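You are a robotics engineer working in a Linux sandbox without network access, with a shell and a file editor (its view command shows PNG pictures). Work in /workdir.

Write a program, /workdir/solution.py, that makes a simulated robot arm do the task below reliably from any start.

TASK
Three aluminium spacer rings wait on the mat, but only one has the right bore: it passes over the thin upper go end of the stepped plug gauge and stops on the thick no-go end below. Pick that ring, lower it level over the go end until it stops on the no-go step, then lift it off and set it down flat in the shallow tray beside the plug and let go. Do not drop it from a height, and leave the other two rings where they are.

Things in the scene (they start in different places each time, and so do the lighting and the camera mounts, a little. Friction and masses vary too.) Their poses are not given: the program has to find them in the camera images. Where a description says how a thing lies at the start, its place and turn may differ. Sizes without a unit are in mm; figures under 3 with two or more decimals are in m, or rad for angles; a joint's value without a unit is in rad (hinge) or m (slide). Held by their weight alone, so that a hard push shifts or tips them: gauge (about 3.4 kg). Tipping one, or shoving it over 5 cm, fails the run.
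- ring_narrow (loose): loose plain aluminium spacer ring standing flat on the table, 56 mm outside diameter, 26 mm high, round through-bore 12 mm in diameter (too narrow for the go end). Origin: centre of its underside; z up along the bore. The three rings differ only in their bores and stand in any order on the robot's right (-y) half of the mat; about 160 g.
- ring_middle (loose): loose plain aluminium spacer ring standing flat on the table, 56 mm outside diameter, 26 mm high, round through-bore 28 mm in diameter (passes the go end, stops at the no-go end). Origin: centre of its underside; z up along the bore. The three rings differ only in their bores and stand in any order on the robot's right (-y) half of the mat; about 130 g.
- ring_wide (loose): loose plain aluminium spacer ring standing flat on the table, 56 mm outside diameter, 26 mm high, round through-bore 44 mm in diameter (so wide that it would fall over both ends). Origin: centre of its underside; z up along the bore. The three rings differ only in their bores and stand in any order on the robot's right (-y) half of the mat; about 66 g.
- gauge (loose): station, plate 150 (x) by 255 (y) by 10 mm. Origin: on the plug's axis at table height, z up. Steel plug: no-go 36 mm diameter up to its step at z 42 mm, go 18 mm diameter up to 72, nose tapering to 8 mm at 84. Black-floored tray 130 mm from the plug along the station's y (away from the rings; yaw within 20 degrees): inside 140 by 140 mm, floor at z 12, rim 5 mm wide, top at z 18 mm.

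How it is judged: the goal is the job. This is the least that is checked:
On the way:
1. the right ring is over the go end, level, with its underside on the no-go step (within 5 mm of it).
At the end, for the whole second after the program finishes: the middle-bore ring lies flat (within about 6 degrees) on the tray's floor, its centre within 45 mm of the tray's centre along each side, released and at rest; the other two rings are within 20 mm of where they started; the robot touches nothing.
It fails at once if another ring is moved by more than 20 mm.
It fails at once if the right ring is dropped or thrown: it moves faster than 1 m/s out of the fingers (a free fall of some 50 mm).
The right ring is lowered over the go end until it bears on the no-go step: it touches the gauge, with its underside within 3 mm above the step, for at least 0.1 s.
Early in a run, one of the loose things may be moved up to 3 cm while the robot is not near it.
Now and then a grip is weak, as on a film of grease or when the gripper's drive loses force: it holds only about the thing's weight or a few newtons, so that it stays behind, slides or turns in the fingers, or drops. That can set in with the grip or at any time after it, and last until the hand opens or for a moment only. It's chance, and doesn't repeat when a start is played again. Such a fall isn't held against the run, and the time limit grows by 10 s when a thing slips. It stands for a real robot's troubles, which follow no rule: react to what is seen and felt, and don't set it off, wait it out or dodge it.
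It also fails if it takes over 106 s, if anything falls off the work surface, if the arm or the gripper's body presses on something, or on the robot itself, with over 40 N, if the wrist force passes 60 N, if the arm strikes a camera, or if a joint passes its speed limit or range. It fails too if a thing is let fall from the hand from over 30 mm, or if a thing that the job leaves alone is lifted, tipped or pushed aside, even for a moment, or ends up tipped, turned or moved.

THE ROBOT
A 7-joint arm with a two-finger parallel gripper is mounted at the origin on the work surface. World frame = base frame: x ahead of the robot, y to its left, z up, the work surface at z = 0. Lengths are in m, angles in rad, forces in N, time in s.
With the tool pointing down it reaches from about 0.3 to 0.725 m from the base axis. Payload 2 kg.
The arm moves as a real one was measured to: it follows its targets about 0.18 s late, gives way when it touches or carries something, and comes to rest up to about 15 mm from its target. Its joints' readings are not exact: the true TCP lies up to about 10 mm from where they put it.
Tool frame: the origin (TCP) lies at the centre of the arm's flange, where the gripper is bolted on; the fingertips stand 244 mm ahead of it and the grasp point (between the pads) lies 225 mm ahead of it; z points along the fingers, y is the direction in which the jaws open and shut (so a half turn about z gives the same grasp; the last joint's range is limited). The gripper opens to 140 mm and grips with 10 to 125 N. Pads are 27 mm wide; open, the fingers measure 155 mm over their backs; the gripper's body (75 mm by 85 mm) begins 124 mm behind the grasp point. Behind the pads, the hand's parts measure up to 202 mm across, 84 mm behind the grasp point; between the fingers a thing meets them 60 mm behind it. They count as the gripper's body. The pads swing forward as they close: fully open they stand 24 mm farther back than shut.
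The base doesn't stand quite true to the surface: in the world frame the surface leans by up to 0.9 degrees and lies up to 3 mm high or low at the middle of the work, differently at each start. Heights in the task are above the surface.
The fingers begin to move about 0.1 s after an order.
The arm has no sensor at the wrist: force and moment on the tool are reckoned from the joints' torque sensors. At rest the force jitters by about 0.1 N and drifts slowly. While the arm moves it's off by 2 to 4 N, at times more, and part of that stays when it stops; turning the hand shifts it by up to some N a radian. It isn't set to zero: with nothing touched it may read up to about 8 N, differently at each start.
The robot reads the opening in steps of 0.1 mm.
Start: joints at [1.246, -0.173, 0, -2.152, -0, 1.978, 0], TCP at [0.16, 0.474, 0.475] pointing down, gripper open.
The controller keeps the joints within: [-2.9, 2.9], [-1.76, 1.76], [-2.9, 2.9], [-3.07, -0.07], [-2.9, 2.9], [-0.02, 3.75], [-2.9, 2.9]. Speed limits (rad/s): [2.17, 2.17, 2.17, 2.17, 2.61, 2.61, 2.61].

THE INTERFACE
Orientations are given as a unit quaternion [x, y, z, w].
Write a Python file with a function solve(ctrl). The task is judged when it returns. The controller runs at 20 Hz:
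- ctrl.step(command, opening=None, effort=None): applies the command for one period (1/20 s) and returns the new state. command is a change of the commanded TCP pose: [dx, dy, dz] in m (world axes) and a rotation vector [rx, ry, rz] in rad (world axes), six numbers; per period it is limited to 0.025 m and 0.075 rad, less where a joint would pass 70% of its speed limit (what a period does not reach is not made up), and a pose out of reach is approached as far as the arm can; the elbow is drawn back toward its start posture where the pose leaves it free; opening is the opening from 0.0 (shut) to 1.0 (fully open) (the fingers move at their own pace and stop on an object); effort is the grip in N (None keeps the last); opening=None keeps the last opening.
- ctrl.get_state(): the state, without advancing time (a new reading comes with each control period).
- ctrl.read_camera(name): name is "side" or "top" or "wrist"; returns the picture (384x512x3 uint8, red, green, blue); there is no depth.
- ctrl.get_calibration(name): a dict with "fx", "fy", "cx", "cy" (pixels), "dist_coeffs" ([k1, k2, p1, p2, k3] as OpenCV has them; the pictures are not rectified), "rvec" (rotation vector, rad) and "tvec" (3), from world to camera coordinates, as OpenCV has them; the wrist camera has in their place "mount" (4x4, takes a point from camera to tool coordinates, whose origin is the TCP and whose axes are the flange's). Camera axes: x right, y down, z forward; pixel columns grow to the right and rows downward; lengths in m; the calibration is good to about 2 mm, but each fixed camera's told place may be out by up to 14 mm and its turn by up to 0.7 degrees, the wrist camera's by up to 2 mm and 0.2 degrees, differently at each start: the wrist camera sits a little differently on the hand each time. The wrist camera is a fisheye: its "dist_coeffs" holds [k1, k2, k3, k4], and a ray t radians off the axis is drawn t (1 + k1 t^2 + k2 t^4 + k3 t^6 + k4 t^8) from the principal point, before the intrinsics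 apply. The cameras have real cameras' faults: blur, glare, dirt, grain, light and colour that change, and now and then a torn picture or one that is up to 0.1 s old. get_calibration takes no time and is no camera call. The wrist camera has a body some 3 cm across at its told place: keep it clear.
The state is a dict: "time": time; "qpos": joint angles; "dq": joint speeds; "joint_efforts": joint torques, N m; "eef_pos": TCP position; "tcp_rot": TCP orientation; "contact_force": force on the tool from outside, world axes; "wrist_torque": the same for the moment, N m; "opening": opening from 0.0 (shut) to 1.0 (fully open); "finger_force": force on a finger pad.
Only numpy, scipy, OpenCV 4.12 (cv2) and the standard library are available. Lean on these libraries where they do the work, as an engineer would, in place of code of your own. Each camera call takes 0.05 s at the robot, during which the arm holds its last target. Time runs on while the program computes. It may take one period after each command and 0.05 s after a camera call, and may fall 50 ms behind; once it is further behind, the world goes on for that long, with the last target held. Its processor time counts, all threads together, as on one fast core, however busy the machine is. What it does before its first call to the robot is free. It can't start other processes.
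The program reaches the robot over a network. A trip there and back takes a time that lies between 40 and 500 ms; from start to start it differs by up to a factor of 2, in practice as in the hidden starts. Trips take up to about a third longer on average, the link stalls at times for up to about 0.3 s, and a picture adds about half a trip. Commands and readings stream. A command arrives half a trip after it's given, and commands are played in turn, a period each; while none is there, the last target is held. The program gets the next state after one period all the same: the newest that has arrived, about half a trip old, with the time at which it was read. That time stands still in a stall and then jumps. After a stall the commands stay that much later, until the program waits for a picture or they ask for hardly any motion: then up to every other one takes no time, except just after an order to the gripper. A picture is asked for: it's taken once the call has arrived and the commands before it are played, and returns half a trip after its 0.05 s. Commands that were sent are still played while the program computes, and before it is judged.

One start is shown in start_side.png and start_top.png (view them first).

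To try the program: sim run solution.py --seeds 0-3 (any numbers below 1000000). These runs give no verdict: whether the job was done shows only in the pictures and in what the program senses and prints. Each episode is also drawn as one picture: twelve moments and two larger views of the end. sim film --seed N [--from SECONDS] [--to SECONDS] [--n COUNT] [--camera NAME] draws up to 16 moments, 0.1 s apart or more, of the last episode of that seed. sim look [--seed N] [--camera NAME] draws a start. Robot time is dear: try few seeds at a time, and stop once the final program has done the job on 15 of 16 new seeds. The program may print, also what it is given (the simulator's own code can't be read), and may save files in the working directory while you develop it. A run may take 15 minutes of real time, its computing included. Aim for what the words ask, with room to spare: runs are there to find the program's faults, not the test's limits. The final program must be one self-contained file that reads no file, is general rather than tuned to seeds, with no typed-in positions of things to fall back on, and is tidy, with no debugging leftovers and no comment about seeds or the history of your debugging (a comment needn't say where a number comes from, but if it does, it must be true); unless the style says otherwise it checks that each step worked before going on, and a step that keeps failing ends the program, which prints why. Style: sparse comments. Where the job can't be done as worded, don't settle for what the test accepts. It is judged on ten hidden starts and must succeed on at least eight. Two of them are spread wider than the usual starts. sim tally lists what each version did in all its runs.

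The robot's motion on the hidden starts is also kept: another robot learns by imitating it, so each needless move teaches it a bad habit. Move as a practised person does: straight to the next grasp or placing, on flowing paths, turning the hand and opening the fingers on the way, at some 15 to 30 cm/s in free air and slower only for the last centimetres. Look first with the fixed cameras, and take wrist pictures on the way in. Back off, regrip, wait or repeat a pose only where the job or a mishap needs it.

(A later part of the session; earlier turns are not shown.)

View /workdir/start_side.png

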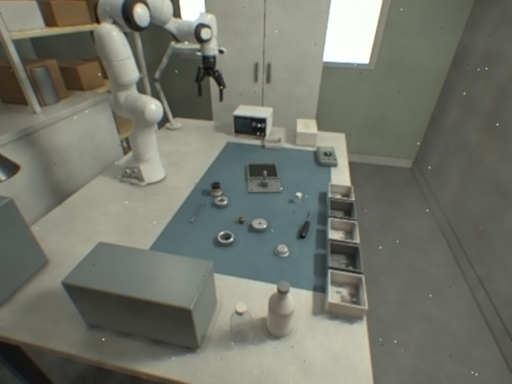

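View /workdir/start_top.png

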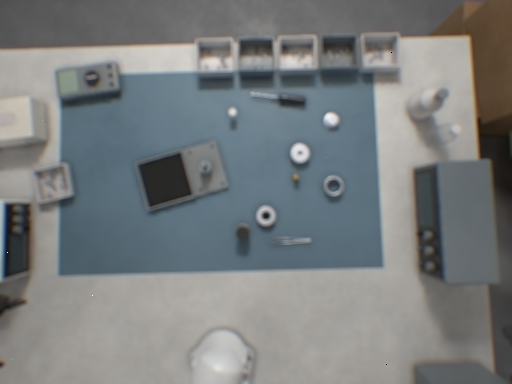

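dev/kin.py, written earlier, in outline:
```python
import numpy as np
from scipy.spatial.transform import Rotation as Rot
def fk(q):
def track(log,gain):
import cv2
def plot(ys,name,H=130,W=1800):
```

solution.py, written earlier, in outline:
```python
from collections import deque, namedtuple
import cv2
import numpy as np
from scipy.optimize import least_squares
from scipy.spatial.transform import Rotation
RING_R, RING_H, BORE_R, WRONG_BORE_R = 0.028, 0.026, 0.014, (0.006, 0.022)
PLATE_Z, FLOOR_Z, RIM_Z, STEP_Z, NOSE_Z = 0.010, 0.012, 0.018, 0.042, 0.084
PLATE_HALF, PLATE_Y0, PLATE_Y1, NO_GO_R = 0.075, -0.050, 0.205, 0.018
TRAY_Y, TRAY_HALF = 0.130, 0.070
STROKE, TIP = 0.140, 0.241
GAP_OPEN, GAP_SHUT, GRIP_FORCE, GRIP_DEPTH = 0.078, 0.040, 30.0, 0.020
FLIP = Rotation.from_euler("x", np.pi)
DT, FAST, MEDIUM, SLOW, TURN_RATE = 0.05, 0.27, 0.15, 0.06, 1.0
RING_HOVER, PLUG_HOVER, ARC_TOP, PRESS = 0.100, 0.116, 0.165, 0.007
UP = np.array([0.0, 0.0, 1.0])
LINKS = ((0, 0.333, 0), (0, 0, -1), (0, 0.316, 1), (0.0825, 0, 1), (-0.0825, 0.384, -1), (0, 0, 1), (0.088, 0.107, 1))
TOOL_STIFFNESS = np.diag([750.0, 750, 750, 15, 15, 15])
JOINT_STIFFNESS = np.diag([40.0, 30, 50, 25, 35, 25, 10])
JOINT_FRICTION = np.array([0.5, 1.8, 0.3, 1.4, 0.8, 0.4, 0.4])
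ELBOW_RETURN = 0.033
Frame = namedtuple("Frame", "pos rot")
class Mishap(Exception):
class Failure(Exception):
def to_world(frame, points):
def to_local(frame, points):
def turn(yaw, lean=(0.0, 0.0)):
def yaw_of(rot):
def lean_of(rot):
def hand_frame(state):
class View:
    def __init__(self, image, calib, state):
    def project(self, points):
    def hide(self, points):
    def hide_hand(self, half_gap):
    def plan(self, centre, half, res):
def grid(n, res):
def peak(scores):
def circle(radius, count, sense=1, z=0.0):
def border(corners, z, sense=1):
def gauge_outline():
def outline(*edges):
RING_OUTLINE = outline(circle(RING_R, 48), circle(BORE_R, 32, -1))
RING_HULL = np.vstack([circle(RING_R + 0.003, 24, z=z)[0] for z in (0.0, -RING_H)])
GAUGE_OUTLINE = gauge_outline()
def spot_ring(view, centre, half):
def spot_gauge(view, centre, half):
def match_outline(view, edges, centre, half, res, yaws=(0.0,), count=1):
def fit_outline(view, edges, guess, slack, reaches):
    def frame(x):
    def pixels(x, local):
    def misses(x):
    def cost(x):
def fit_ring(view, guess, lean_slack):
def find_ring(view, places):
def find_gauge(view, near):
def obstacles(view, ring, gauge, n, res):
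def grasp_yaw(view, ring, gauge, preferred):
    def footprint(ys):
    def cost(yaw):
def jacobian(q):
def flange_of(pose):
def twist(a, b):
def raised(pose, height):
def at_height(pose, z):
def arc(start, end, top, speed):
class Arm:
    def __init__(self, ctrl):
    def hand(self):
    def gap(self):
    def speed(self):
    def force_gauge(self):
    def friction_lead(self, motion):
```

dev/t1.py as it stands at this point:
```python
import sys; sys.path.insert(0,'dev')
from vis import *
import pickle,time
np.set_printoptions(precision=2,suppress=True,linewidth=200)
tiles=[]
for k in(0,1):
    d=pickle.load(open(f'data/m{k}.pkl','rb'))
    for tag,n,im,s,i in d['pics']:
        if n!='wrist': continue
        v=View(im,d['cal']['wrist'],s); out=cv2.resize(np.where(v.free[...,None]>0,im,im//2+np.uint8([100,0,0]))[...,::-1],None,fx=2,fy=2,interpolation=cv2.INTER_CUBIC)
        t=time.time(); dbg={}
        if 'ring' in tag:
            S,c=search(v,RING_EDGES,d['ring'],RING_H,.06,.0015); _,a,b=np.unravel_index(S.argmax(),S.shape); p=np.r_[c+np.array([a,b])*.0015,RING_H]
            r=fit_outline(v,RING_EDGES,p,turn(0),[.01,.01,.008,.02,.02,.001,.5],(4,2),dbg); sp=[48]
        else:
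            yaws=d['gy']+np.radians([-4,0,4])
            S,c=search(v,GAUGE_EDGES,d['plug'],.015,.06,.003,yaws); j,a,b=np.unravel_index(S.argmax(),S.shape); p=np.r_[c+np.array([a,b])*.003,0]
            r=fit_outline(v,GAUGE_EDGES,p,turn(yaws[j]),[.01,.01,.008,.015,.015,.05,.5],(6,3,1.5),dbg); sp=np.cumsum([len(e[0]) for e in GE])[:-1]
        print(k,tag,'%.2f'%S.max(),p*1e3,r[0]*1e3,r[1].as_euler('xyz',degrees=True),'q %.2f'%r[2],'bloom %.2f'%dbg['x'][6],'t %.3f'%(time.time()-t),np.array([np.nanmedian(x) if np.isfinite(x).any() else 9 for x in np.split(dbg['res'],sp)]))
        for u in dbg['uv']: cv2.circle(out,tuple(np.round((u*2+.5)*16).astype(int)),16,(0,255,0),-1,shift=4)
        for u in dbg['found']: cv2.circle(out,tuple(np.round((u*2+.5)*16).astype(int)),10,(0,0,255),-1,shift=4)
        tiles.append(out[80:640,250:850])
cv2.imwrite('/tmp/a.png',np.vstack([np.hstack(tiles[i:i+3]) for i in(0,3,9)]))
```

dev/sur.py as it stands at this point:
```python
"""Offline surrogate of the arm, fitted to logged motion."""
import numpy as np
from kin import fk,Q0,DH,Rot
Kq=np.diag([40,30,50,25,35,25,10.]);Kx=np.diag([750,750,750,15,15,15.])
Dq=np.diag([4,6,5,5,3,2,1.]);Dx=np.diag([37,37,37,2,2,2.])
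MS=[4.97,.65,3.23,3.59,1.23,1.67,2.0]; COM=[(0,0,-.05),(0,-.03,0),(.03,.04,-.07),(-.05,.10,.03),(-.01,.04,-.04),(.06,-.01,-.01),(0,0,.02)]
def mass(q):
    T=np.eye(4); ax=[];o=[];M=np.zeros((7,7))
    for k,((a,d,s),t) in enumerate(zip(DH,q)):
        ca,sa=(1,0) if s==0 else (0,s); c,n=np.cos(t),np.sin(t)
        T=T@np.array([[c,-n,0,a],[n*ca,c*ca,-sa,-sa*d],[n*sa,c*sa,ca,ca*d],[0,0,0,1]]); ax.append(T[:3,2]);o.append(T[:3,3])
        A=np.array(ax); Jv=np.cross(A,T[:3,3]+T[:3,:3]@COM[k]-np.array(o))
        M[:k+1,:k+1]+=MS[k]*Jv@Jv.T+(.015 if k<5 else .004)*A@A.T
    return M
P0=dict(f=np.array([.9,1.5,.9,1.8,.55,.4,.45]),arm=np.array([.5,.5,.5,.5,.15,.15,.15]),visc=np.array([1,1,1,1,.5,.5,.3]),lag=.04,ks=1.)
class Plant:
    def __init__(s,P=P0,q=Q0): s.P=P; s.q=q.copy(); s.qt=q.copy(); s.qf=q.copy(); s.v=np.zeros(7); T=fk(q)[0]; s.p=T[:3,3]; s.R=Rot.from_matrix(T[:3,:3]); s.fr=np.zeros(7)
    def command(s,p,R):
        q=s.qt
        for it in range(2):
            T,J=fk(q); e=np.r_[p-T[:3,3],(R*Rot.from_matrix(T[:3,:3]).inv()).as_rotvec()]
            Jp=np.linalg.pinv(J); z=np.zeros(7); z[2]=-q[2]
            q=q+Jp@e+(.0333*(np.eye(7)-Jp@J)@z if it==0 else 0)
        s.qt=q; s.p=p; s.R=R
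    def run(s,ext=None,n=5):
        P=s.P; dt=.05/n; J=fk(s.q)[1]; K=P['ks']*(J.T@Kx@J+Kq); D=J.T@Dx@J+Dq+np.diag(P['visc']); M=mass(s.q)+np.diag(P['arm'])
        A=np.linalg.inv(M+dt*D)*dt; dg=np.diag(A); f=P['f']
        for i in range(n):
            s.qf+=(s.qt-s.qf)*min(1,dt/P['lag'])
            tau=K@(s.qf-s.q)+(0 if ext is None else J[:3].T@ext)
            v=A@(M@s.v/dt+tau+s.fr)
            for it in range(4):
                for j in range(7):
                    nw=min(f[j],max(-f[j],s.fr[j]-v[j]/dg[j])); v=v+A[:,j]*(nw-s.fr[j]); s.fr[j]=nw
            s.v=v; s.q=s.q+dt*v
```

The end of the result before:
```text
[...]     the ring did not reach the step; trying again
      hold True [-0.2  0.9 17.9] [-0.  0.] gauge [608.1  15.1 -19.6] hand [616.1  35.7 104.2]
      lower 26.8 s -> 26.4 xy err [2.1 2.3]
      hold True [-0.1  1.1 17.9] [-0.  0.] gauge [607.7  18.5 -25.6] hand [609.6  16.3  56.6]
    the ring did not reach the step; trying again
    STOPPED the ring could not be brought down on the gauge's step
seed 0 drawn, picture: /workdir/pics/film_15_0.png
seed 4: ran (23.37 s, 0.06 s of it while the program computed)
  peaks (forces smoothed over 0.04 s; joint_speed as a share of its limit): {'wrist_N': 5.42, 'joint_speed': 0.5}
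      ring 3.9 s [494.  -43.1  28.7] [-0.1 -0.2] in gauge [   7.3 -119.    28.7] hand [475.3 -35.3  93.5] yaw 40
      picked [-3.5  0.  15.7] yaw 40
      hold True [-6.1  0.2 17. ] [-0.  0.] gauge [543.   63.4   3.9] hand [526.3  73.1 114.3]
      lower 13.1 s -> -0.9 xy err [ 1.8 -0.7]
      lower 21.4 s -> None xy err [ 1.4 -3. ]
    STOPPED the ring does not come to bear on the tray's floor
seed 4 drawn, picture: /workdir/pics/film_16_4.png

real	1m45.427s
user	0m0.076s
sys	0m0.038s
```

```bash
cd /workdir; cat > dev/show.py <<'E'
import sys; sys.path.insert(0,'.'); sys.path.insert(0,'dev')
from solution import *
from kin import plot
import pickle
np.set_printoptions(precision=1,suppress=True,linewidth=200)
def F(f): return f and Frame(f[0],Rotation.from_quat(f[1]))
def draw(out,v,fr,o,col):
    for u in v.project(to_world(fr,o[0])): cv2.circle(out,tuple(np.round((u*2+.5)*16).astype(int)),14,col,-1,shift=4)
def sheet(tiles,name,n=4):
    tiles=tiles+[tiles[0]*0]*(-len(tiles)%n); cv2.imwrite(name,np.vstack([np.hstack(tiles[i:i+n]) for i in range(0,len(tiles),n)]))
def curves(d,name):
    L=d['log']; H=np.array([hand_frame(l['s']).pos for l in L]); P=np.array([l['pose'] for l in L]); Fz=np.array([l['s']['contact_force'] for l in L])
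    plot([[P[:,2],H[:,2]],[np.clip(H-P[:,:3],-.01,.01)[:,j] for j in range(2)],[np.clip(H-P[:,:3],-.015,.015)[:,2]],[Fz[:,j]-Fz[0,j] for j in range(3)],[np.array([l['s']['opening']*.14 for l in L]).clip(0,.09)],[np.array([l['s']['finger_force'] for l in L])],[np.r_[0,np.linalg.norm(np.diff(P[:,:3],axis=0),axis=1)*20],np.array([np.linalg.norm(jacobian(l['s']['qpos'])[:3]@l['s']['dq']) for l in L])]],name,H=170)
if __name__=='__main__':
    T=[]
    for f in sys.argv[1:]:
        d=pickle.load(open(f'data/{f}.pkl','rb'))
        for p in d['pics']:
            if p['name']!='wrist': continue
            v=View(p['im'],d['cal']['wrist'],p['state']); out=cv2.resize(p['im'][...,::-1],None,fx=2,fy=2,interpolation=cv2.INTER_CUBIC)
            draw(out,v,F(p['gauge']),GAUGE_OUTLINE,(0,255,0))
            out=out[150:620,290:790].copy(); cv2.putText(out,'%s %.1f %s'%(f,p['state']['time'],p['phase']),(5,20),0,.6,(0,0,255),2); T.append(out)
        curves(d,f'/tmp/c_{f}.png')
    sheet(T,'/tmp/a.png')
E
python3 dev/show.py a_0 a_4
```

View /tmp/a.png

View /tmp/c_a_4.png

View /tmp/c_a_0.png

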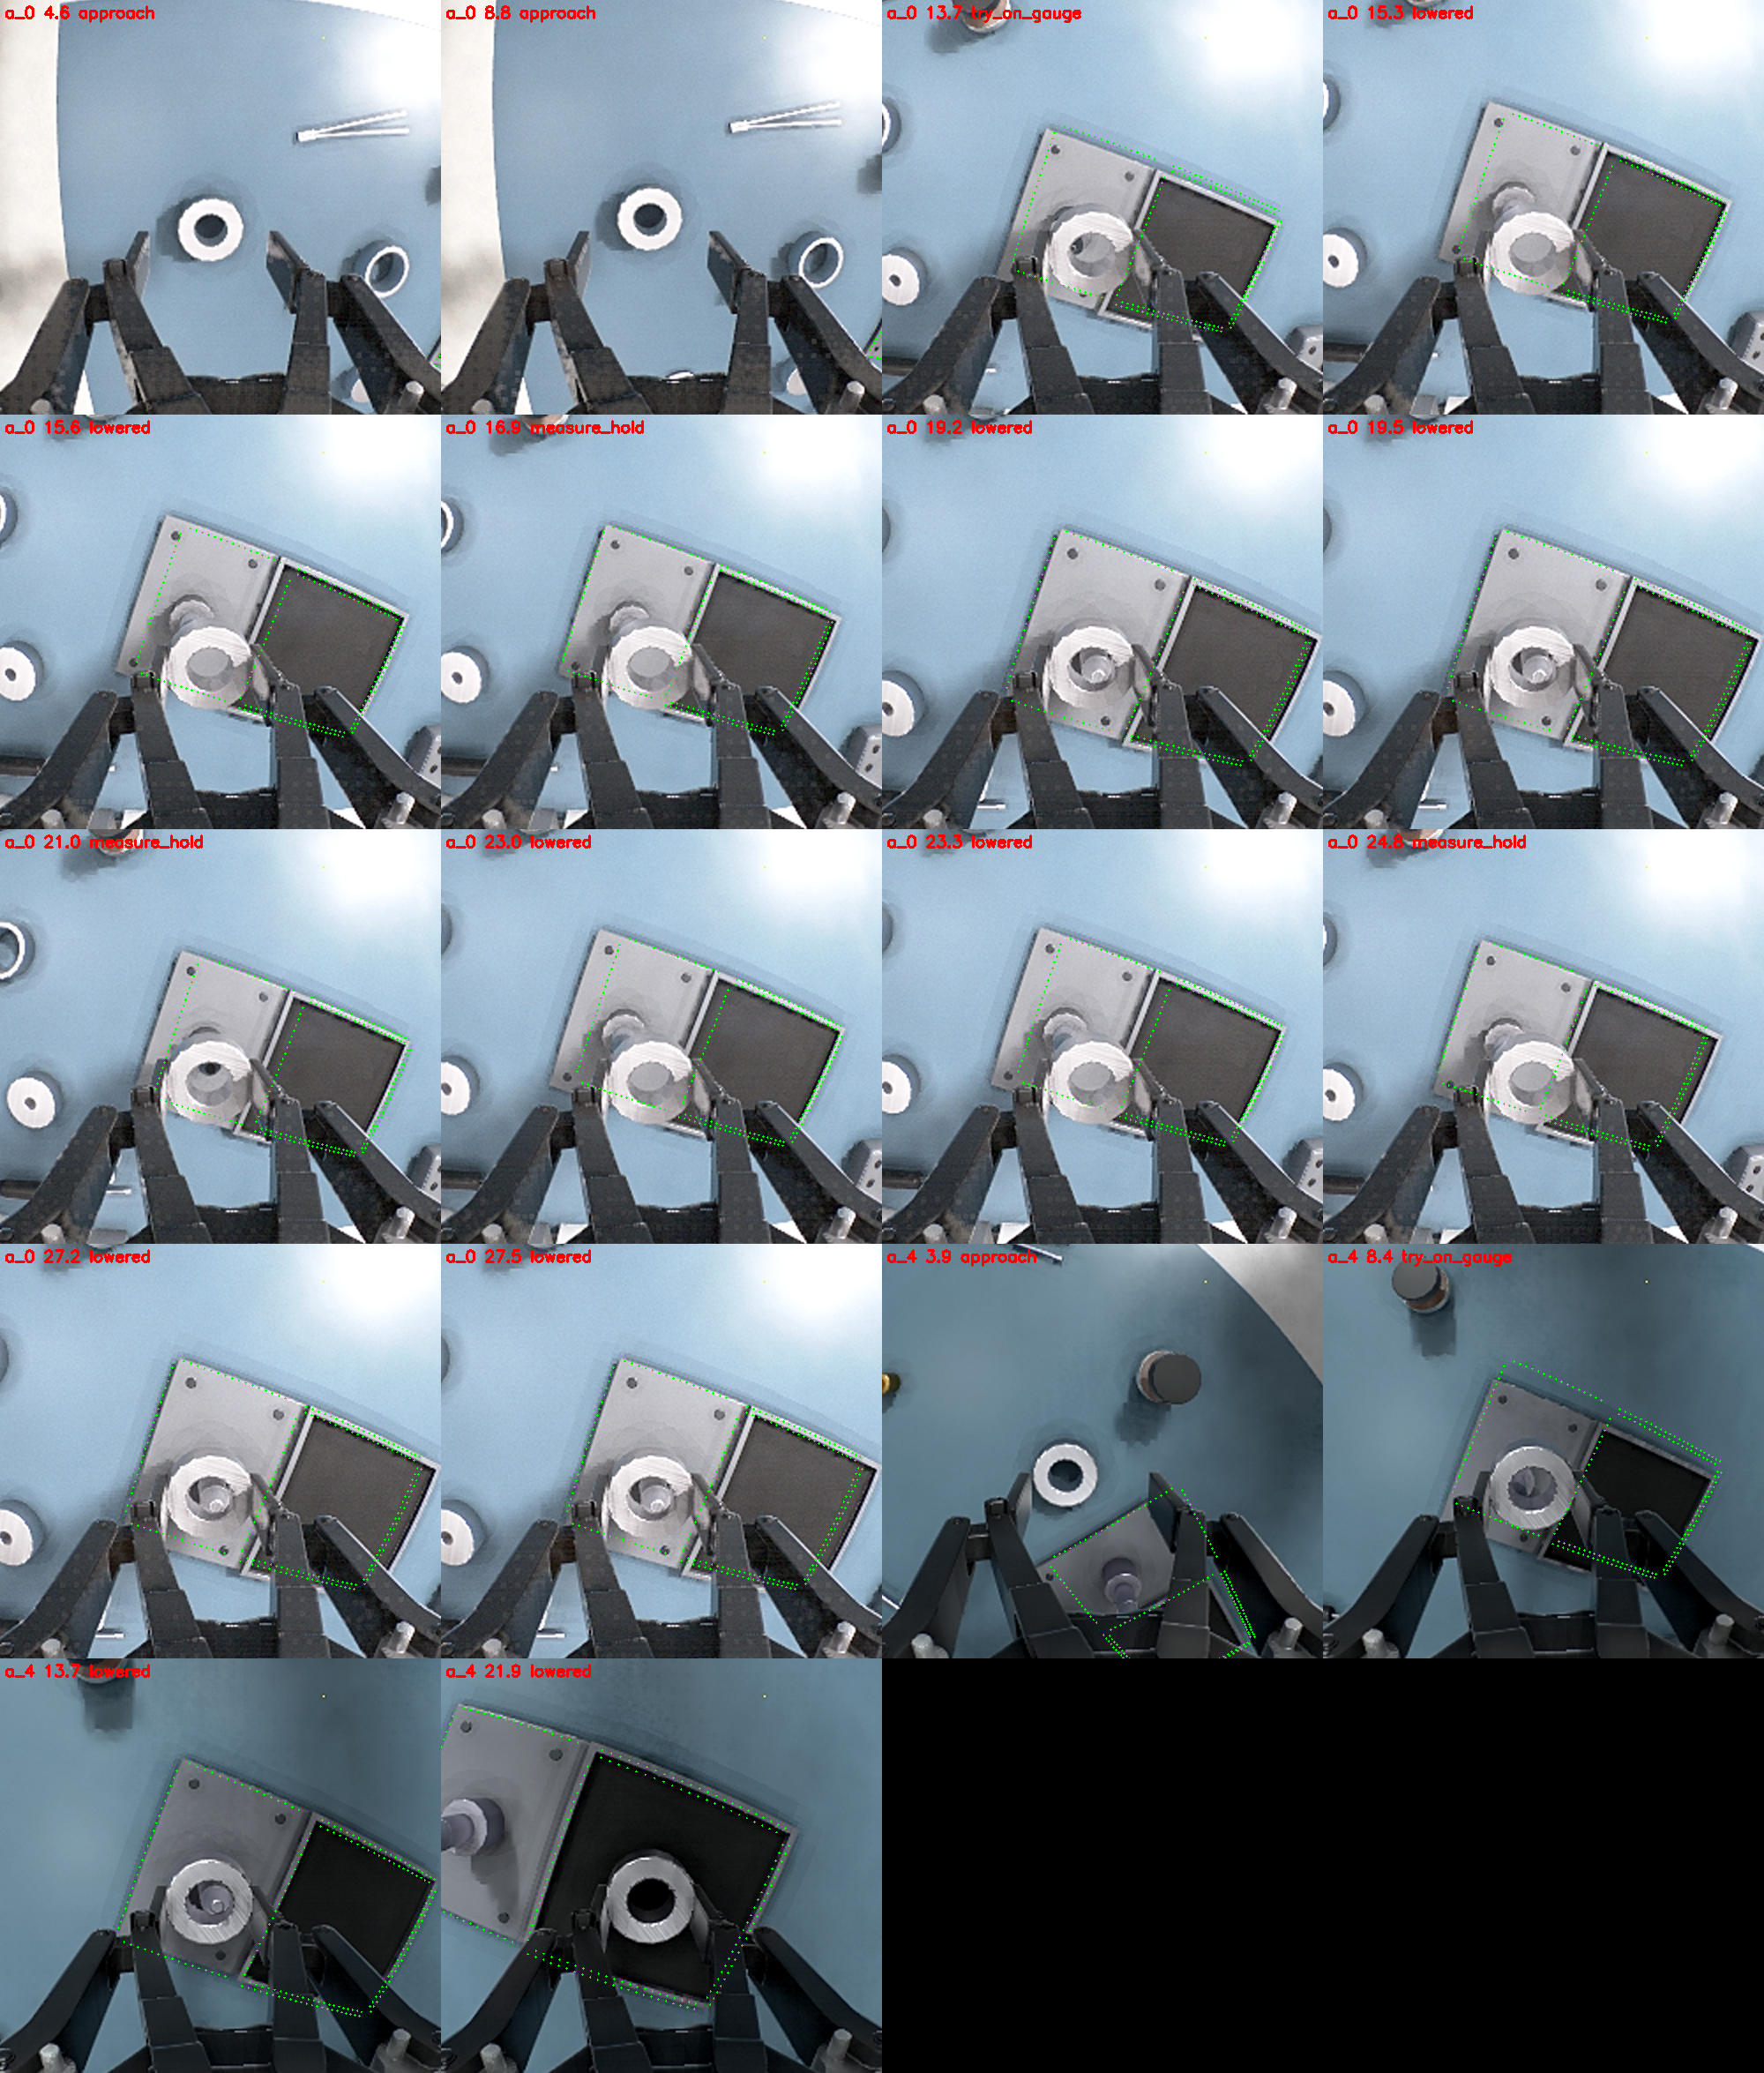

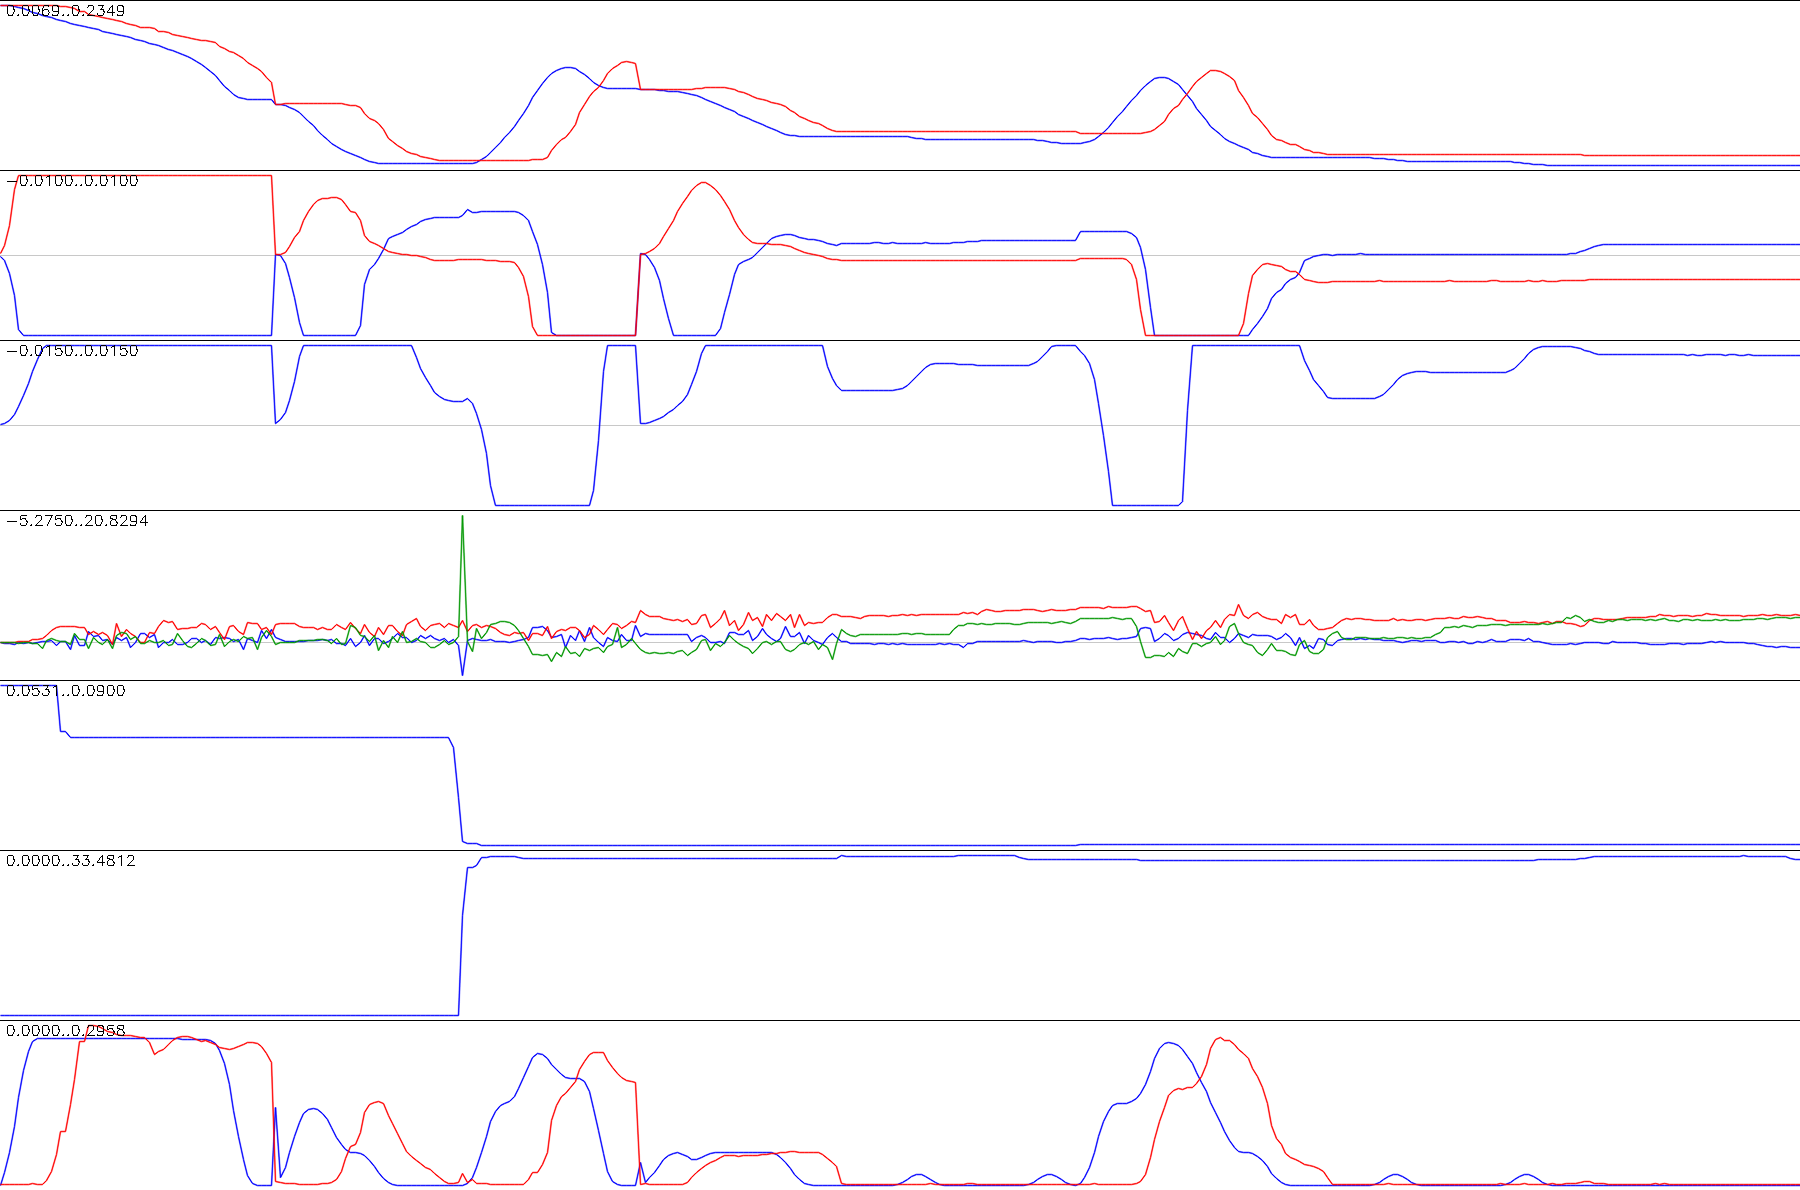

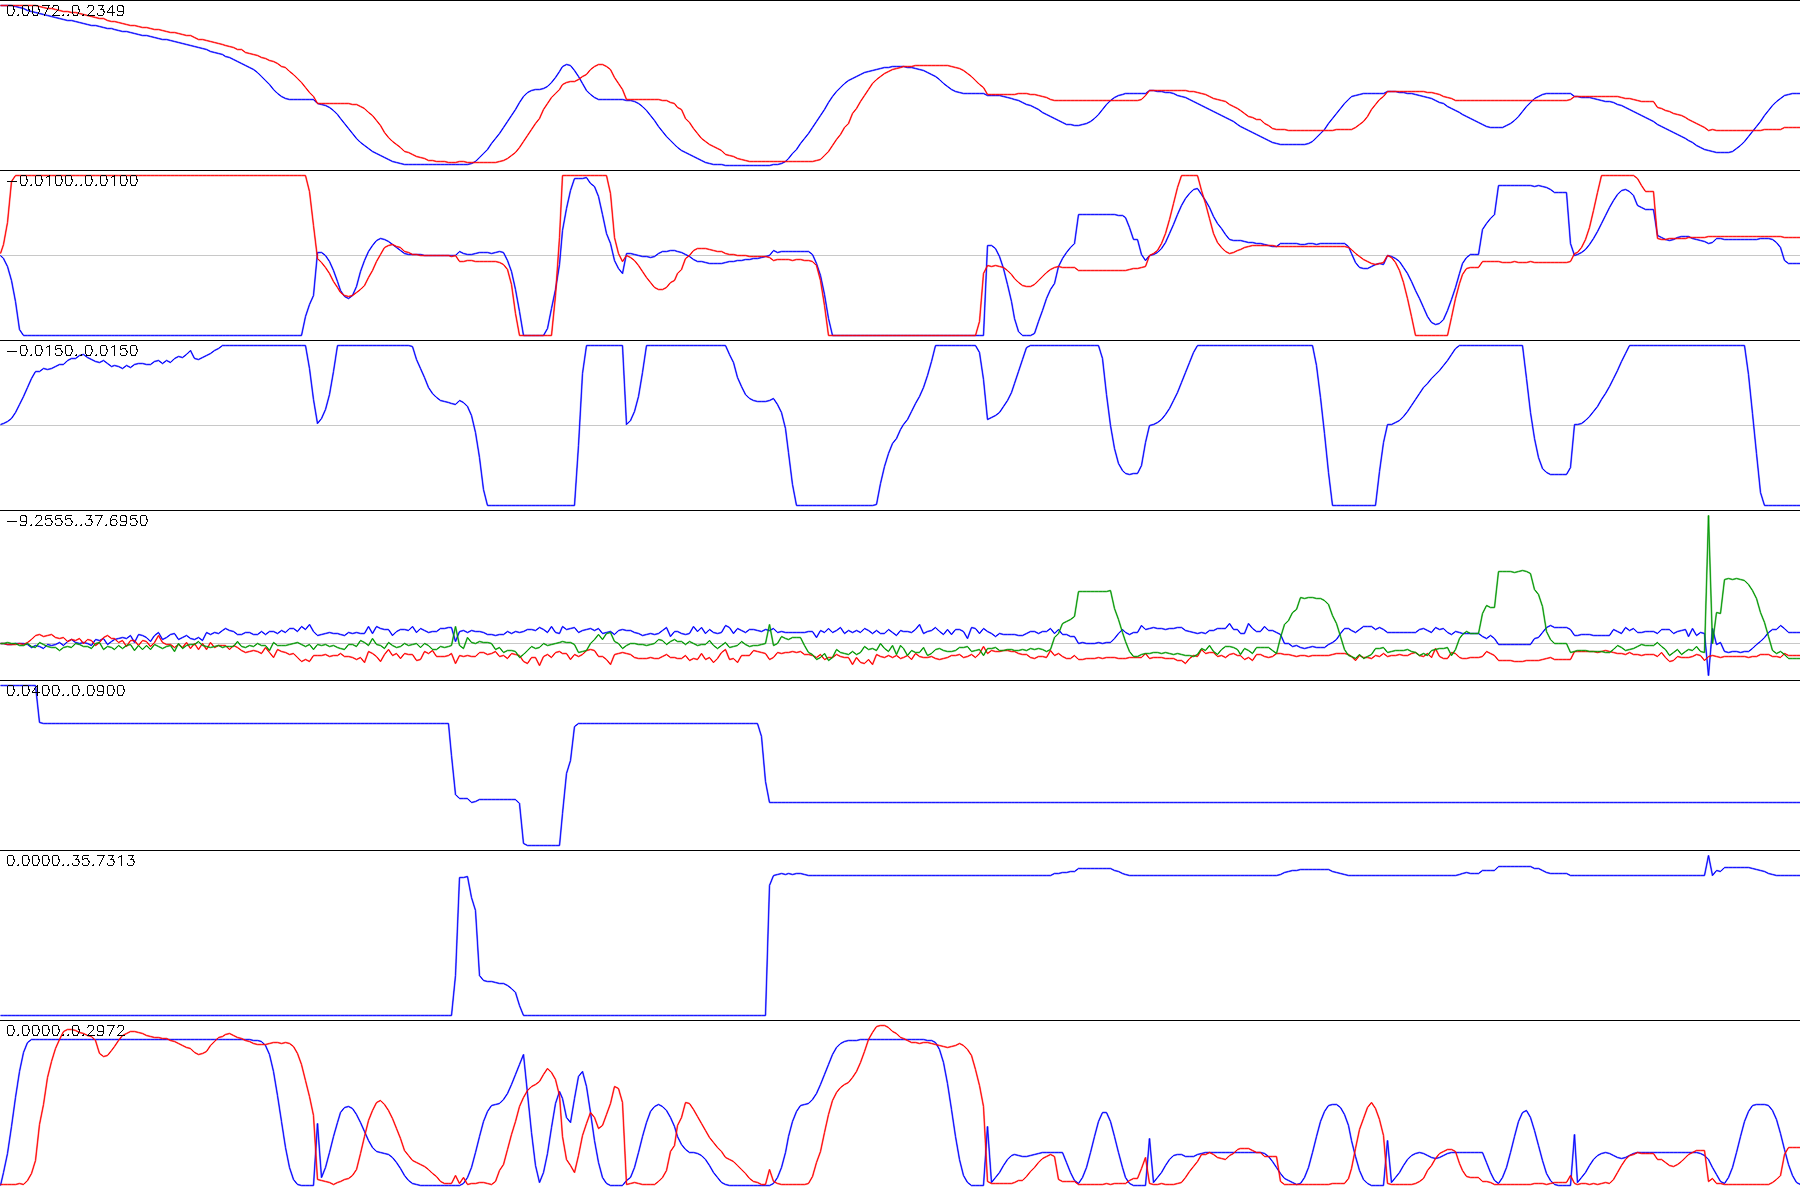

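```bash
cd /workdir; cat > dev/fit2.py <<'E'
import sys; sys.path.insert(0,'dev')
from sur import *
import sur
from kin import plot
import pickle
from scipy.optimize import least_squares
from multiprocessing import Pool
FLIP=Rot.from_euler('x',np.pi)
def prep(name,half,end,skip=()):
    d=pickle.load(open(f'data/{name}.pkl','rb'))
    if name[0]=='m': log=[(p,Rot.from_quat(q),s) for p,q,s in d['log']]; pics={p[4]:p[3]['time'] for p in d['pics']}
    else: log=[(l['sent'][0],Rot.from_quat(l['sent'][1])*FLIP.inv(),l['s']) for l in d['log']]; pics={p['i']:p['state']['time'] for p in d['pics']}
    log=log[:end]; tp=[];t=log[0][2]['time']+2*half-.05; seg=[];k=0
    for i in range(len(log)):
        if i in pics and i: t=log[i][2]['time']+2*half-.05; k+=1
        tp.append(t); t+=.05; seg.append(k)
    return log,np.array(tp),np.array(seg)
DATA=[prep('m0',.145,386),prep('m1',.2,386),prep('a_0',.145,270),prep('a_4',.22,178)]
NS=[d[2].max()+1 for d in DATA]; OFF=np.r_[0,np.cumsum(NS)]
tip=lambda q:(fk(q)[0]@[0,0,.24,1])[:3]
MEAS=[np.array([tip(s['qpos']) for _,_,s in d[0]]) for d in DATA]
def simulate(P,k,shift):
    log,tp,seg=DATA[k]; pl=Plant(P); T=[];Q=[];i=0;t=tp[0]
    while i<len(log):
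        if t>=tp[i]-.025: pl.command(log[i][0],log[i][1]); i+=1
        held=log[min(i+4,len(log)-1)][2]['finger_force']>5
        pl.run(np.array([0,0,P['g']-1.3*held*P['load']])); t+=.05; T.append(t);Q.append(pl.q)
    ts=np.array([s['time'] for _,_,s in log]); Q=np.array(Q)
    q=np.array([np.interp(ts+shift[seg],T,Q[:,j]) for j in range(7)]).T
    a=np.array([tip(x) for x in q]); b=MEAS[k]; sp=np.linalg.norm(np.gradient(b,axis=0),axis=1)*20
    return a,b,sp,q,np.array([s['qpos'] for _,_,s in log])
F0=np.array([.5,1.8,.3,1.4,.8,.4,.4])
def mk(x): return dict(f=np.exp(x[:7])*F0,arm=P0['arm']*.3*np.exp(x[7]),visc=P0['visc']*.3*np.exp(x[8]),lag=.03,ks=1,g=x[9]*2,load=1,kx=750*np.exp(x[10]),kr=15*np.exp(x[11]),dx=37*np.exp(x[12]))
NP=13
def res(x):
    r=[]
    for k in range(len(DATA)):
        a,b,sp,q,qm=simulate(mk(x),k,x[NP+OFF[k]:NP+OFF[k+1]]*.1); w=1/(1+np.convolve(sp,np.ones(7)/7,'same')/.04)[:,None]
        r+= [((a-b)*1e3*w).ravel(),((q-qm)[:,[1,3,4,5,6]]*200*w).ravel()]
    return np.r_[np.concatenate(r),x[:NP]*4,x[NP:]]
if __name__=='__main__':
    pool=Pool(4)
    def jac(x):
        R=pool.map(res,[x]+[x+.05*e for e in np.eye(len(x))]); return (np.array(R[1:])-R[0]).T/.05
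    o=least_squares(res,np.zeros(NP+OFF[-1]),jac,loss='soft_l1',max_nfev=14,verbose=1); print(o.x.round(2),mk(o.x)); pickle.dump(mk(o.x),open('data/P.pkl','wb'))
    ys=[]
    for k in range(len(DATA)):
        a,b,sp,q,qm=simulate(mk(o.x),k,o.x[NP+OFF[k]:NP+OFF[k+1]]*.1); c=np.array([p+R.apply([0,0,.24]) for p,R,_ in DATA[k][0]])
        ys+=[[np.clip(a-c,-.012,.012)[:,j],np.clip(b-c,-.012,.012)[:,j]] for j in range(3)]
    plot(ys,'/tmp/a.png',H=130)
E
sed -i "s/J=fk(s.q)\[1\]; K=P/J=fk(s.q)[1]; Kx=np.diag([P['kx']]*3+[P['kr']]*3); Dx=np.diag([P['dx']]*3+[2]*3); K=P/" dev/sur.py
export OMP_NUM_THREADS=1 OPENBLAS_NUM_THREADS=1; time python3 dev/fit2.py
```

View /tmp/a.png

```text
The maximum number of function evaluations is exceeded.
Function evaluations 14, initial cost 5.4151e+03, final cost 3.0250e+03, first-order optimality 2.03e+01.
[ 0.22 -0.21 -2.94 -0.33  0.48  0.22  0.82 -0.2  -0.48 -0.28 -0.3   0.49
  0.34  0.    0.1  -0.28  0.46 -0.26 -1.32 -0.58 -0.36 -0.34 -0.07 -0.16
  0.33  0.13 -1.23  0.12] {'f': array([0.6252603 , 1.46170136, 0.01584451, 1.00784282, 1.29425577,
       0.49843691, 0.90517057]), 'arm': array([0.12297616, 0.12297616, 0.12297616, 0.12297616, 0.03689285,
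       0.03689285, 0.03689285]), 'visc': array([0.18639548, 0.18639548, 0.18639548, 0.18639548, 0.09319774,
       0.09319774, 0.05591864]), 'lag': 0.03, 'ks': 1, 'g': np.float64(-0.5537542233756053), 'load': 1, 'kx': np.float64(553.5191835616937), 'kr': np.float64(24.600878104186073), 'dx': np.float64(51.74335030288231)}

real	3m54.801s
user	12m51.232s
sys	0m0.616s
```

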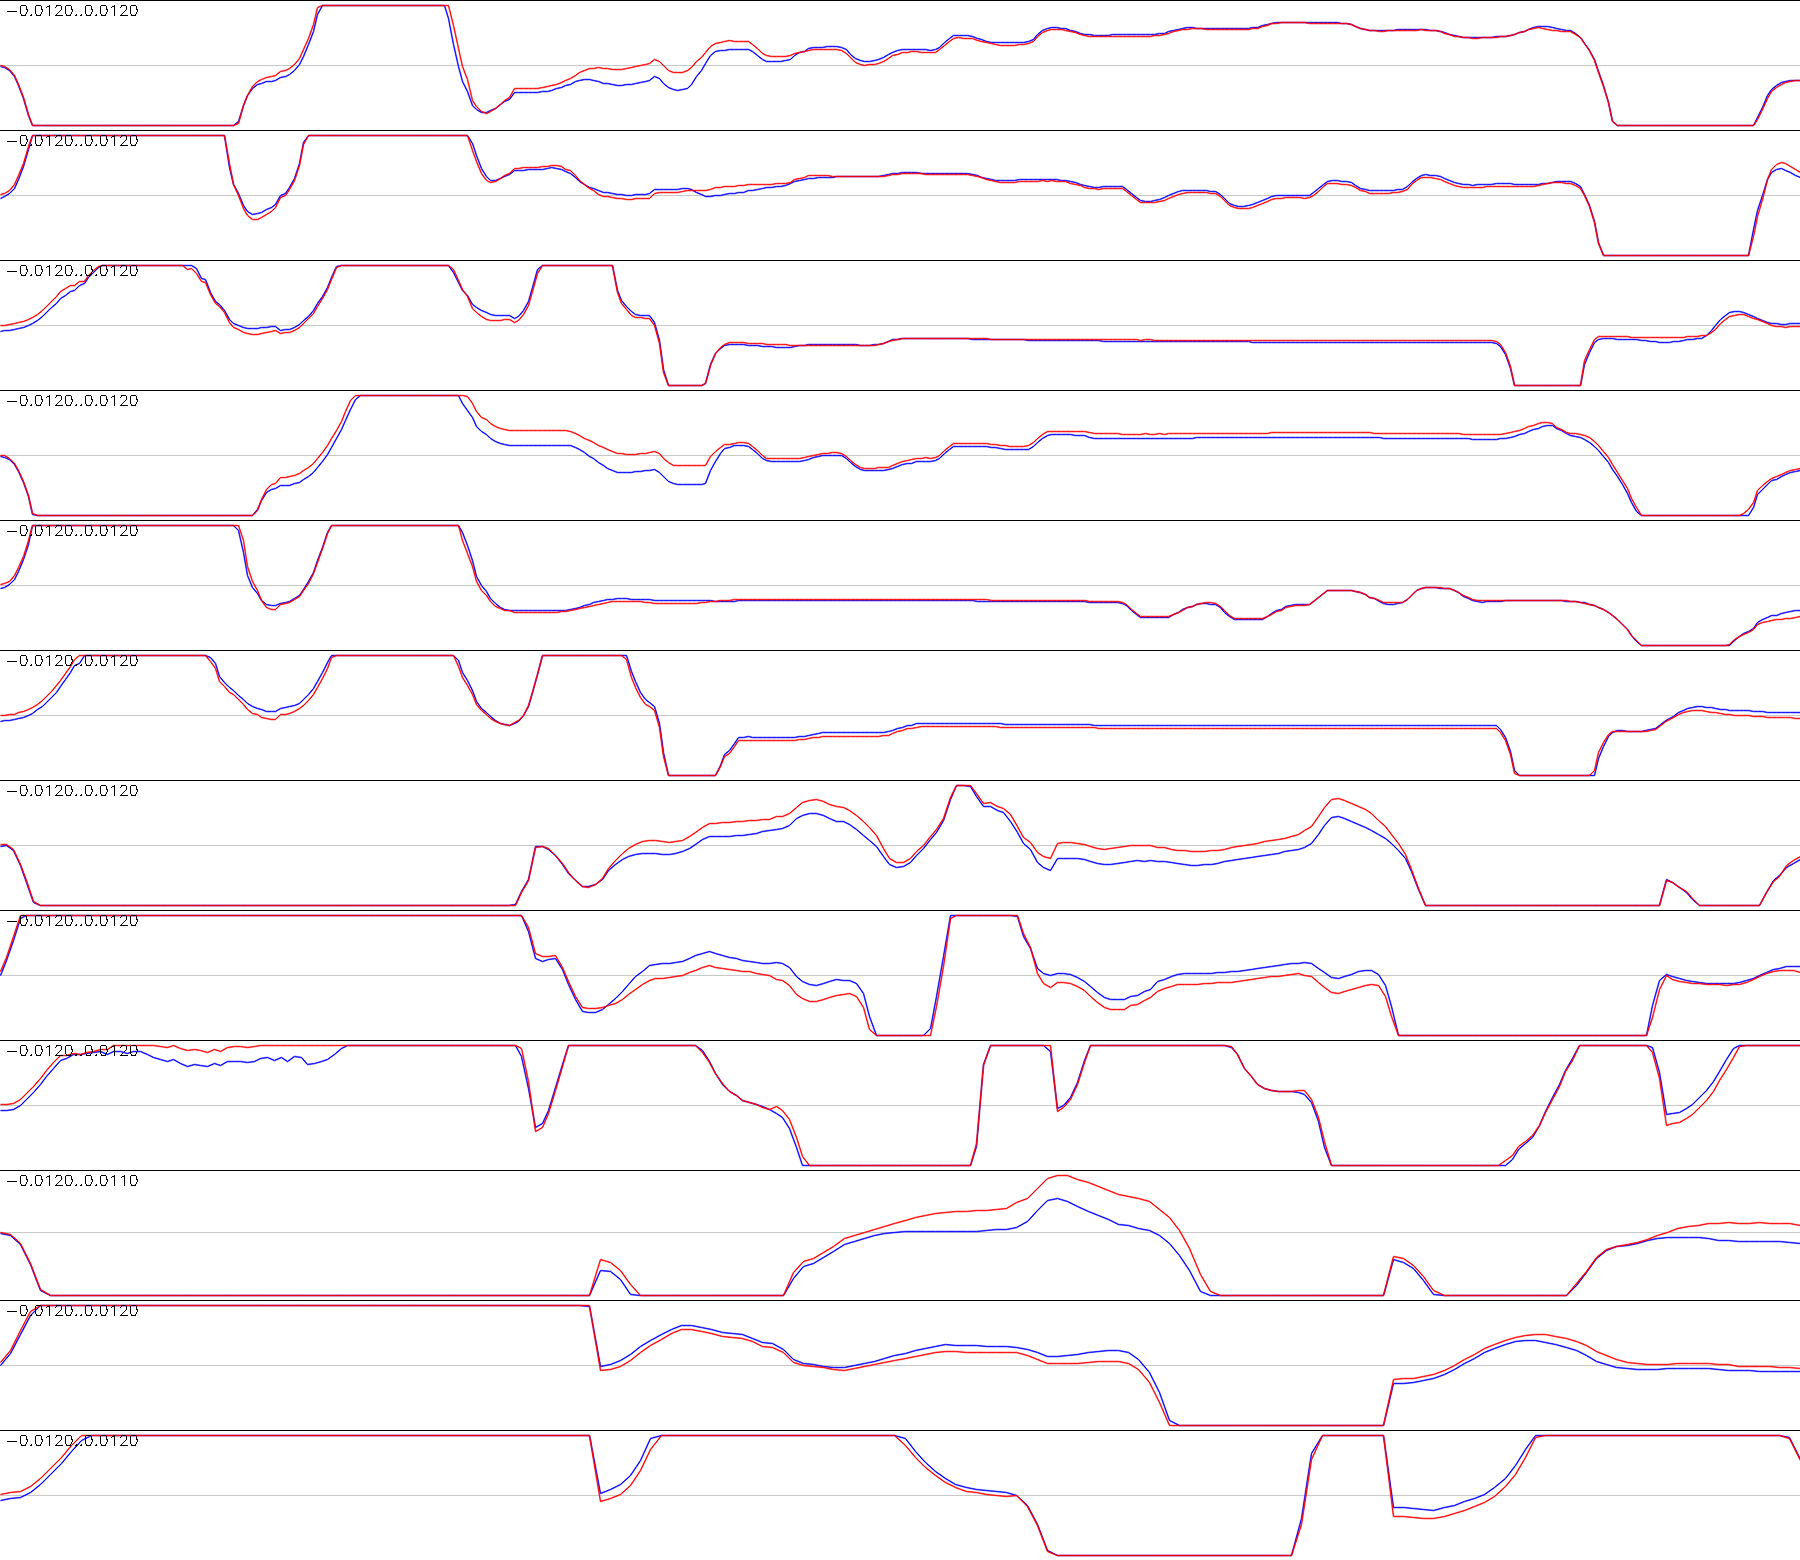

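```bash
cd /workdir; python3 - <<'E'
import re
s=open('dev/sur.py').read()
s=s.replace("tau=K@(s.qf-s.q)+","tau=K@(s.qf-s.q)+P['b']+").replace(".0333*","s.P['ng']*")
open('dev/sur.py','w').write(s)
s=open('dev/fit2.py').read()
s=s.replace("g=x[9]*2,load=1,kx=750*np.exp(x[10])","g=0,ng=.0333*np.exp(x[9]*.3),b=x[13:20]*F0*.5,load=1,kx=450*np.exp(x[10])").replace("NP=13","NP=20").replace("F0=np.array([.5,1.8,.3,1.4,.8,.4,.4])","F0=np.array([.5,1.2,.4,1.,.9,.45,.6])").replace("Pool(4)","Pool(3)").replace("/tmp/a.png","/tmp/fit.png")
open('dev/fit2.py','w').write(s)
E
export OMP_NUM_THREADS=1 OPENBLAS_NUM_THREADS=1; nohup python3 dev/fit2.py > /tmp/fit.txt 2>&1 &
cd /workdir; python3 - <<'E'
import sys; sys.path.insert(0,'dev')
from show import *
import time
np.set_printoptions(precision=2)
for f in('a_0','a_4'):
    d=pickle.load(open(f'data/{f}.pkl','rb'))
    print([round(l['s']['opening']*140,1) for l in d['log'][-3:]])
    g0=F(d['pics'][1]['gauge'])
    for p in d['pics'][1:]:
        v=View(p['im'],d['cal']['wrist'],p['state'])
        if p['held'] is not None and p['phase']!='approach': v.hide(to_world(v.hand,to_world(F(p['held']),RING_HULL)))
        print(f,'%.1f'%p['state']['time'],p['phase'])
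        for z in(-.01,0,.01):
            near=Frame(np.r_[g0.pos[:2],z],g0.rot); yaws = yaw_of(near.rot) + np.radians([-8, -4, 0, 4, 8])
            for guess in match_outline(v, GAUGE_OUTLINE, near.pos, 0.065, 0.003, yaws, count=1):
                t=time.time(); g,seen,fits=fit_outline(v, GAUGE_OUTLINE, guess, [0.01, 0.01, 0.008, 0.012, 0.012, 0.05],(5, 2.5, 1.5))
                print('     ',z,guess.pos*1e3,g.pos*1e3,g.rot.as_euler('xyz',degrees=True),fits.sum(),seen.sum(),'%.3f'%(time.time()-t))
E
```

```text
[53.2, 53.2, 53.2]
a_0 4.6 approach
      -0.01 [607.41  18.63 -10.  ] [607.57  25.08  -5.3 ] [  0.45   0.12 -18.77] 112 113 0.063
      0 [607.41  21.63   0.  ] [606.69  22.44  -3.42] [  0.3   -0.02 -18.74] 112 113 0.039
      0.01 [601.41   3.63  10.  ] [603.11  13.25   3.41] [ -0.37  -0.1  -18.81] 111 112 0.041
a_0 8.8 approach
      -0.01 [604.41  15.63 -10.  ] [606.79  24.56  -6.89] [  0.26   0.15 -18.82] 115 119 0.048
      0 [604.41  18.63   0.  ] [606.23  23.11  -5.84] [  0.11   0.07 -18.82] 115 119 0.049
      0.01 [598.41  -2.37  10.  ] [602.49  12.96   1.92] [ -0.71  -0.01 -18.88] 115 118 0.036
a_0 13.7 try_on_gauge
      -0.01 [616.41  12.63 -10.  ] [611.68  14.03   7.05] [ -0.04  -0.7  -19.54] 122 122 0.041
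      0 [610.41  21.63   0.  ] [611.7   14.01   6.96] [  0.06  -0.82 -19.54] 122 122 0.030
      0.01 [616.41  15.63  10.  ] [611.69  14.03   6.95] [ -0.02  -0.77 -19.54] 122 122 0.027
a_0 15.3 lowered
      -0.01 [613.41  15.63 -10.  ] [609.42  16.66  -7.42] [  0.08  -0.65 -19.28] 96 126 0.035
      0 [616.41  24.63   0.  ] [610.18  17.63   5.74] [  0.1   -0.79 -19.31] 126 126 0.033
      0.01 [613.41  18.63  10.  ] [610.18  17.64   6.07] [  0.01  -0.75 -19.3 ] 126 126 0.025
a_0 15.6 lowered
      -0.01 [610.41  15.63 -10.  ] [608.43  16.83  -6.77] [  0.07  -0.55 -19.31] 97 125 0.028
      0 [613.41  21.63   0.  ] [609.3   17.77   5.95] [  0.09  -0.64 -19.29] 127 127 0.022
      0.01 [613.41  18.63  10.  ] [609.29  17.76   6.12] [  0.04  -0.68 -19.29] 127 127 0.026
a_0 16.9 measure_hold
      -0.01 [610.41  12.63 -10.  ] [608.6   16.11  -6.98] [  0.07  -0.48 -19.38] 96 123 0.022
      0 [607.41  24.63   0.  ] [609.39  17.23   6.43] [  0.12  -0.78 -19.4 ] 126 126 0.024
      0.01 [613.41  18.63  10.  ] [609.42  17.2    6.4 ] [  0.17  -0.72 -19.39] 126 126 0.023
a_0 19.2 lowered
      -0.01 [610.41  18.63 -10.  ] [608.54  18.91  -6.45] [  0.43  -0.44 -19.16] 91 123 0.025
      0 [613.41  27.63   0.  ] [609.01  19.37   5.65] [  0.16  -0.53 -19.19] 119 119 0.027
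      0.01 [604.41  21.63  10.  ] [609.    19.35   6.19] [  0.01  -0.53 -19.17] 119 119 0.025
a_0 19.5 lowered
      -0.01 [610.41  18.63 -10.  ] [608.61  18.94  -5.86] [  0.18  -0.58 -19.16] 91 123 0.025
      0 [613.41  27.63   0.  ] [609.04  19.33   6.05] [  0.07  -0.53 -19.16] 118 119 0.026
      0.01 [604.41  21.63  10.  ] [609.02  19.36   5.94] [  0.1   -0.55 -19.18] 119 119 0.027
a_0 21.0 measure_hold
      -0.01 [610.41  15.63 -10.  ] [608.5   16.8   -8.03] [  0.06  -0.24 -19.29] 91 118 0.031
      0 [613.41  24.63   0.  ] [608.98  17.18   5.65] [  0.15  -0.69 -19.27] 120 120 0.029
      0.01 [613.41  18.63  10.  ] [608.88  17.12   6.07] [  0.04  -0.59 -19.3 ] 120 120 0.026
a_0 23.0 lowered
      -0.01 [610.41  15.63 -10.  ] [609.13  16.85  -6.89] [  0.06  -0.31 -19.25] 97 124 0.032
      0 [607.41  24.63   0.  ] [609.91  17.95   5.83] [  0.14  -0.72 -19.28] 125 125 0.027
      0.01 [613.41  18.63  10.  ] [609.88  17.94   5.94] [  0.11  -0.65 -19.29] 125 125 0.022
a_0 23.3 lowered
      -0.01 [610.41  15.63 -10.  ] [608.16  16.89  -6.71] [  0.06  -0.44 -19.31] 97 124 0.025
      0 [613.41  21.63   0.  ] [609.01  18.     6.02] [  0.1   -0.64 -19.31] 126 126 0.023
      0.01 [613.41  18.63  10.  ] [608.92  18.01   6.02] [  0.12  -0.69 -19.34] 126 126 0.023
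a_0 24.8 measure_hold
      -0.01 [610.41  12.63 -10.  ] [608.71  16.45  -6.76] [  0.09  -0.49 -19.37] 95 124 0.028
      0 [613.41  18.63   0.  ] [609.5   17.56   6.43] [  0.11  -0.81 -19.33] 125 125 0.024
      0.01 [613.41  18.63  10.  ] [609.44  17.59   6.53] [  0.08  -0.73 -19.34] 125 125 0.023
a_0 27.2 lowered
      -0.01 [610.41  18.63 -10.  ] [608.58  19.09  -5.87] [  0.15  -0.53 -19.15] 91 123 0.029
      0 [613.41  27.63   0.  ] [608.9   19.42   5.62] [  0.18  -0.68 -19.19] 118 118 0.027
      0.01 [604.41  21.63  10.  ] [608.93  19.43   6.02] [  0.03  -0.6  -19.15] 118 118 0.025
a_0 27.5 lowered
      -0.01 [610.41  18.63 -10.  ] [608.57  19.    -5.68] [  0.17  -0.63 -19.17] 91 123 0.026
      0 [613.41  27.63   0.  ] [608.84  19.37   5.75] [  0.13  -0.54 -19.19] 118 118 0.030
      0.01 [604.41  21.63  10.  ] [608.86  19.4    5.85] [  0.09  -0.49 -19.18] 118 118 0.024
[53.2, 53.2, 53.2]
a_4 3.9 approach
      -0.01 [520.83  75.36 -10.  ] [521.97  78.41 -14.02] [ -0.12  -0.01 -16.35] 21 29 0.024
      0 [565.83  57.36   0.  ] [566.49  59.64  -0.19] [ -0.02  -0.05 -16.22] 16 20 0.024
      0.01 [460.83   6.36  10.  ] [458.97   9.41   7.72] [  0.34  -0.33 -23.86] 26 93 0.035
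a_4 8.4 try_on_gauge
      -0.01 [541.83  66.36 -10.  ] [543.03  63.42   3.87] [ -0.43  -0.85 -16.86] 120 120 0.025
      0 [541.83  66.36   0.  ] [543.03  63.44   3.98] [ -0.48  -0.87 -16.87] 119 120 0.023
      0.01 [538.83  63.36  10.  ] [543.06  63.44   3.87] [ -0.43  -0.97 -16.86] 119 120 0.024
a_4 13.7 lowered
      -0.01 [544.83  69.36 -10.  ] [541.09  65.41   1.56] [ -0.42  -0.19 -16.52] 125 126 0.034
      0 [538.83  69.36   0.  ] [541.06  65.35   1.7 ] [ -0.44  -0.2  -16.53] 126 126 0.041
      0.01 [544.83  63.36  10.  ] [541.05  65.37   1.78] [ -0.48  -0.19 -16.53] 126 126 0.037
a_4 21.9 lowered
      -0.01 [541.83  60.36 -10.  ] [540.44  63.56  -1.86] [ -4.31  -1.23 -16.08] 114 153 0.044
      0 [538.83  69.36   0.  ] [541.2   66.1    4.95] [ -0.44  -0.37 -16.59] 145 147 0.037
      0.01 [538.83  72.36  10.  ] [541.2   66.07   4.93] [ -0.44  -0.4  -16.61] 145 147 0.039
```

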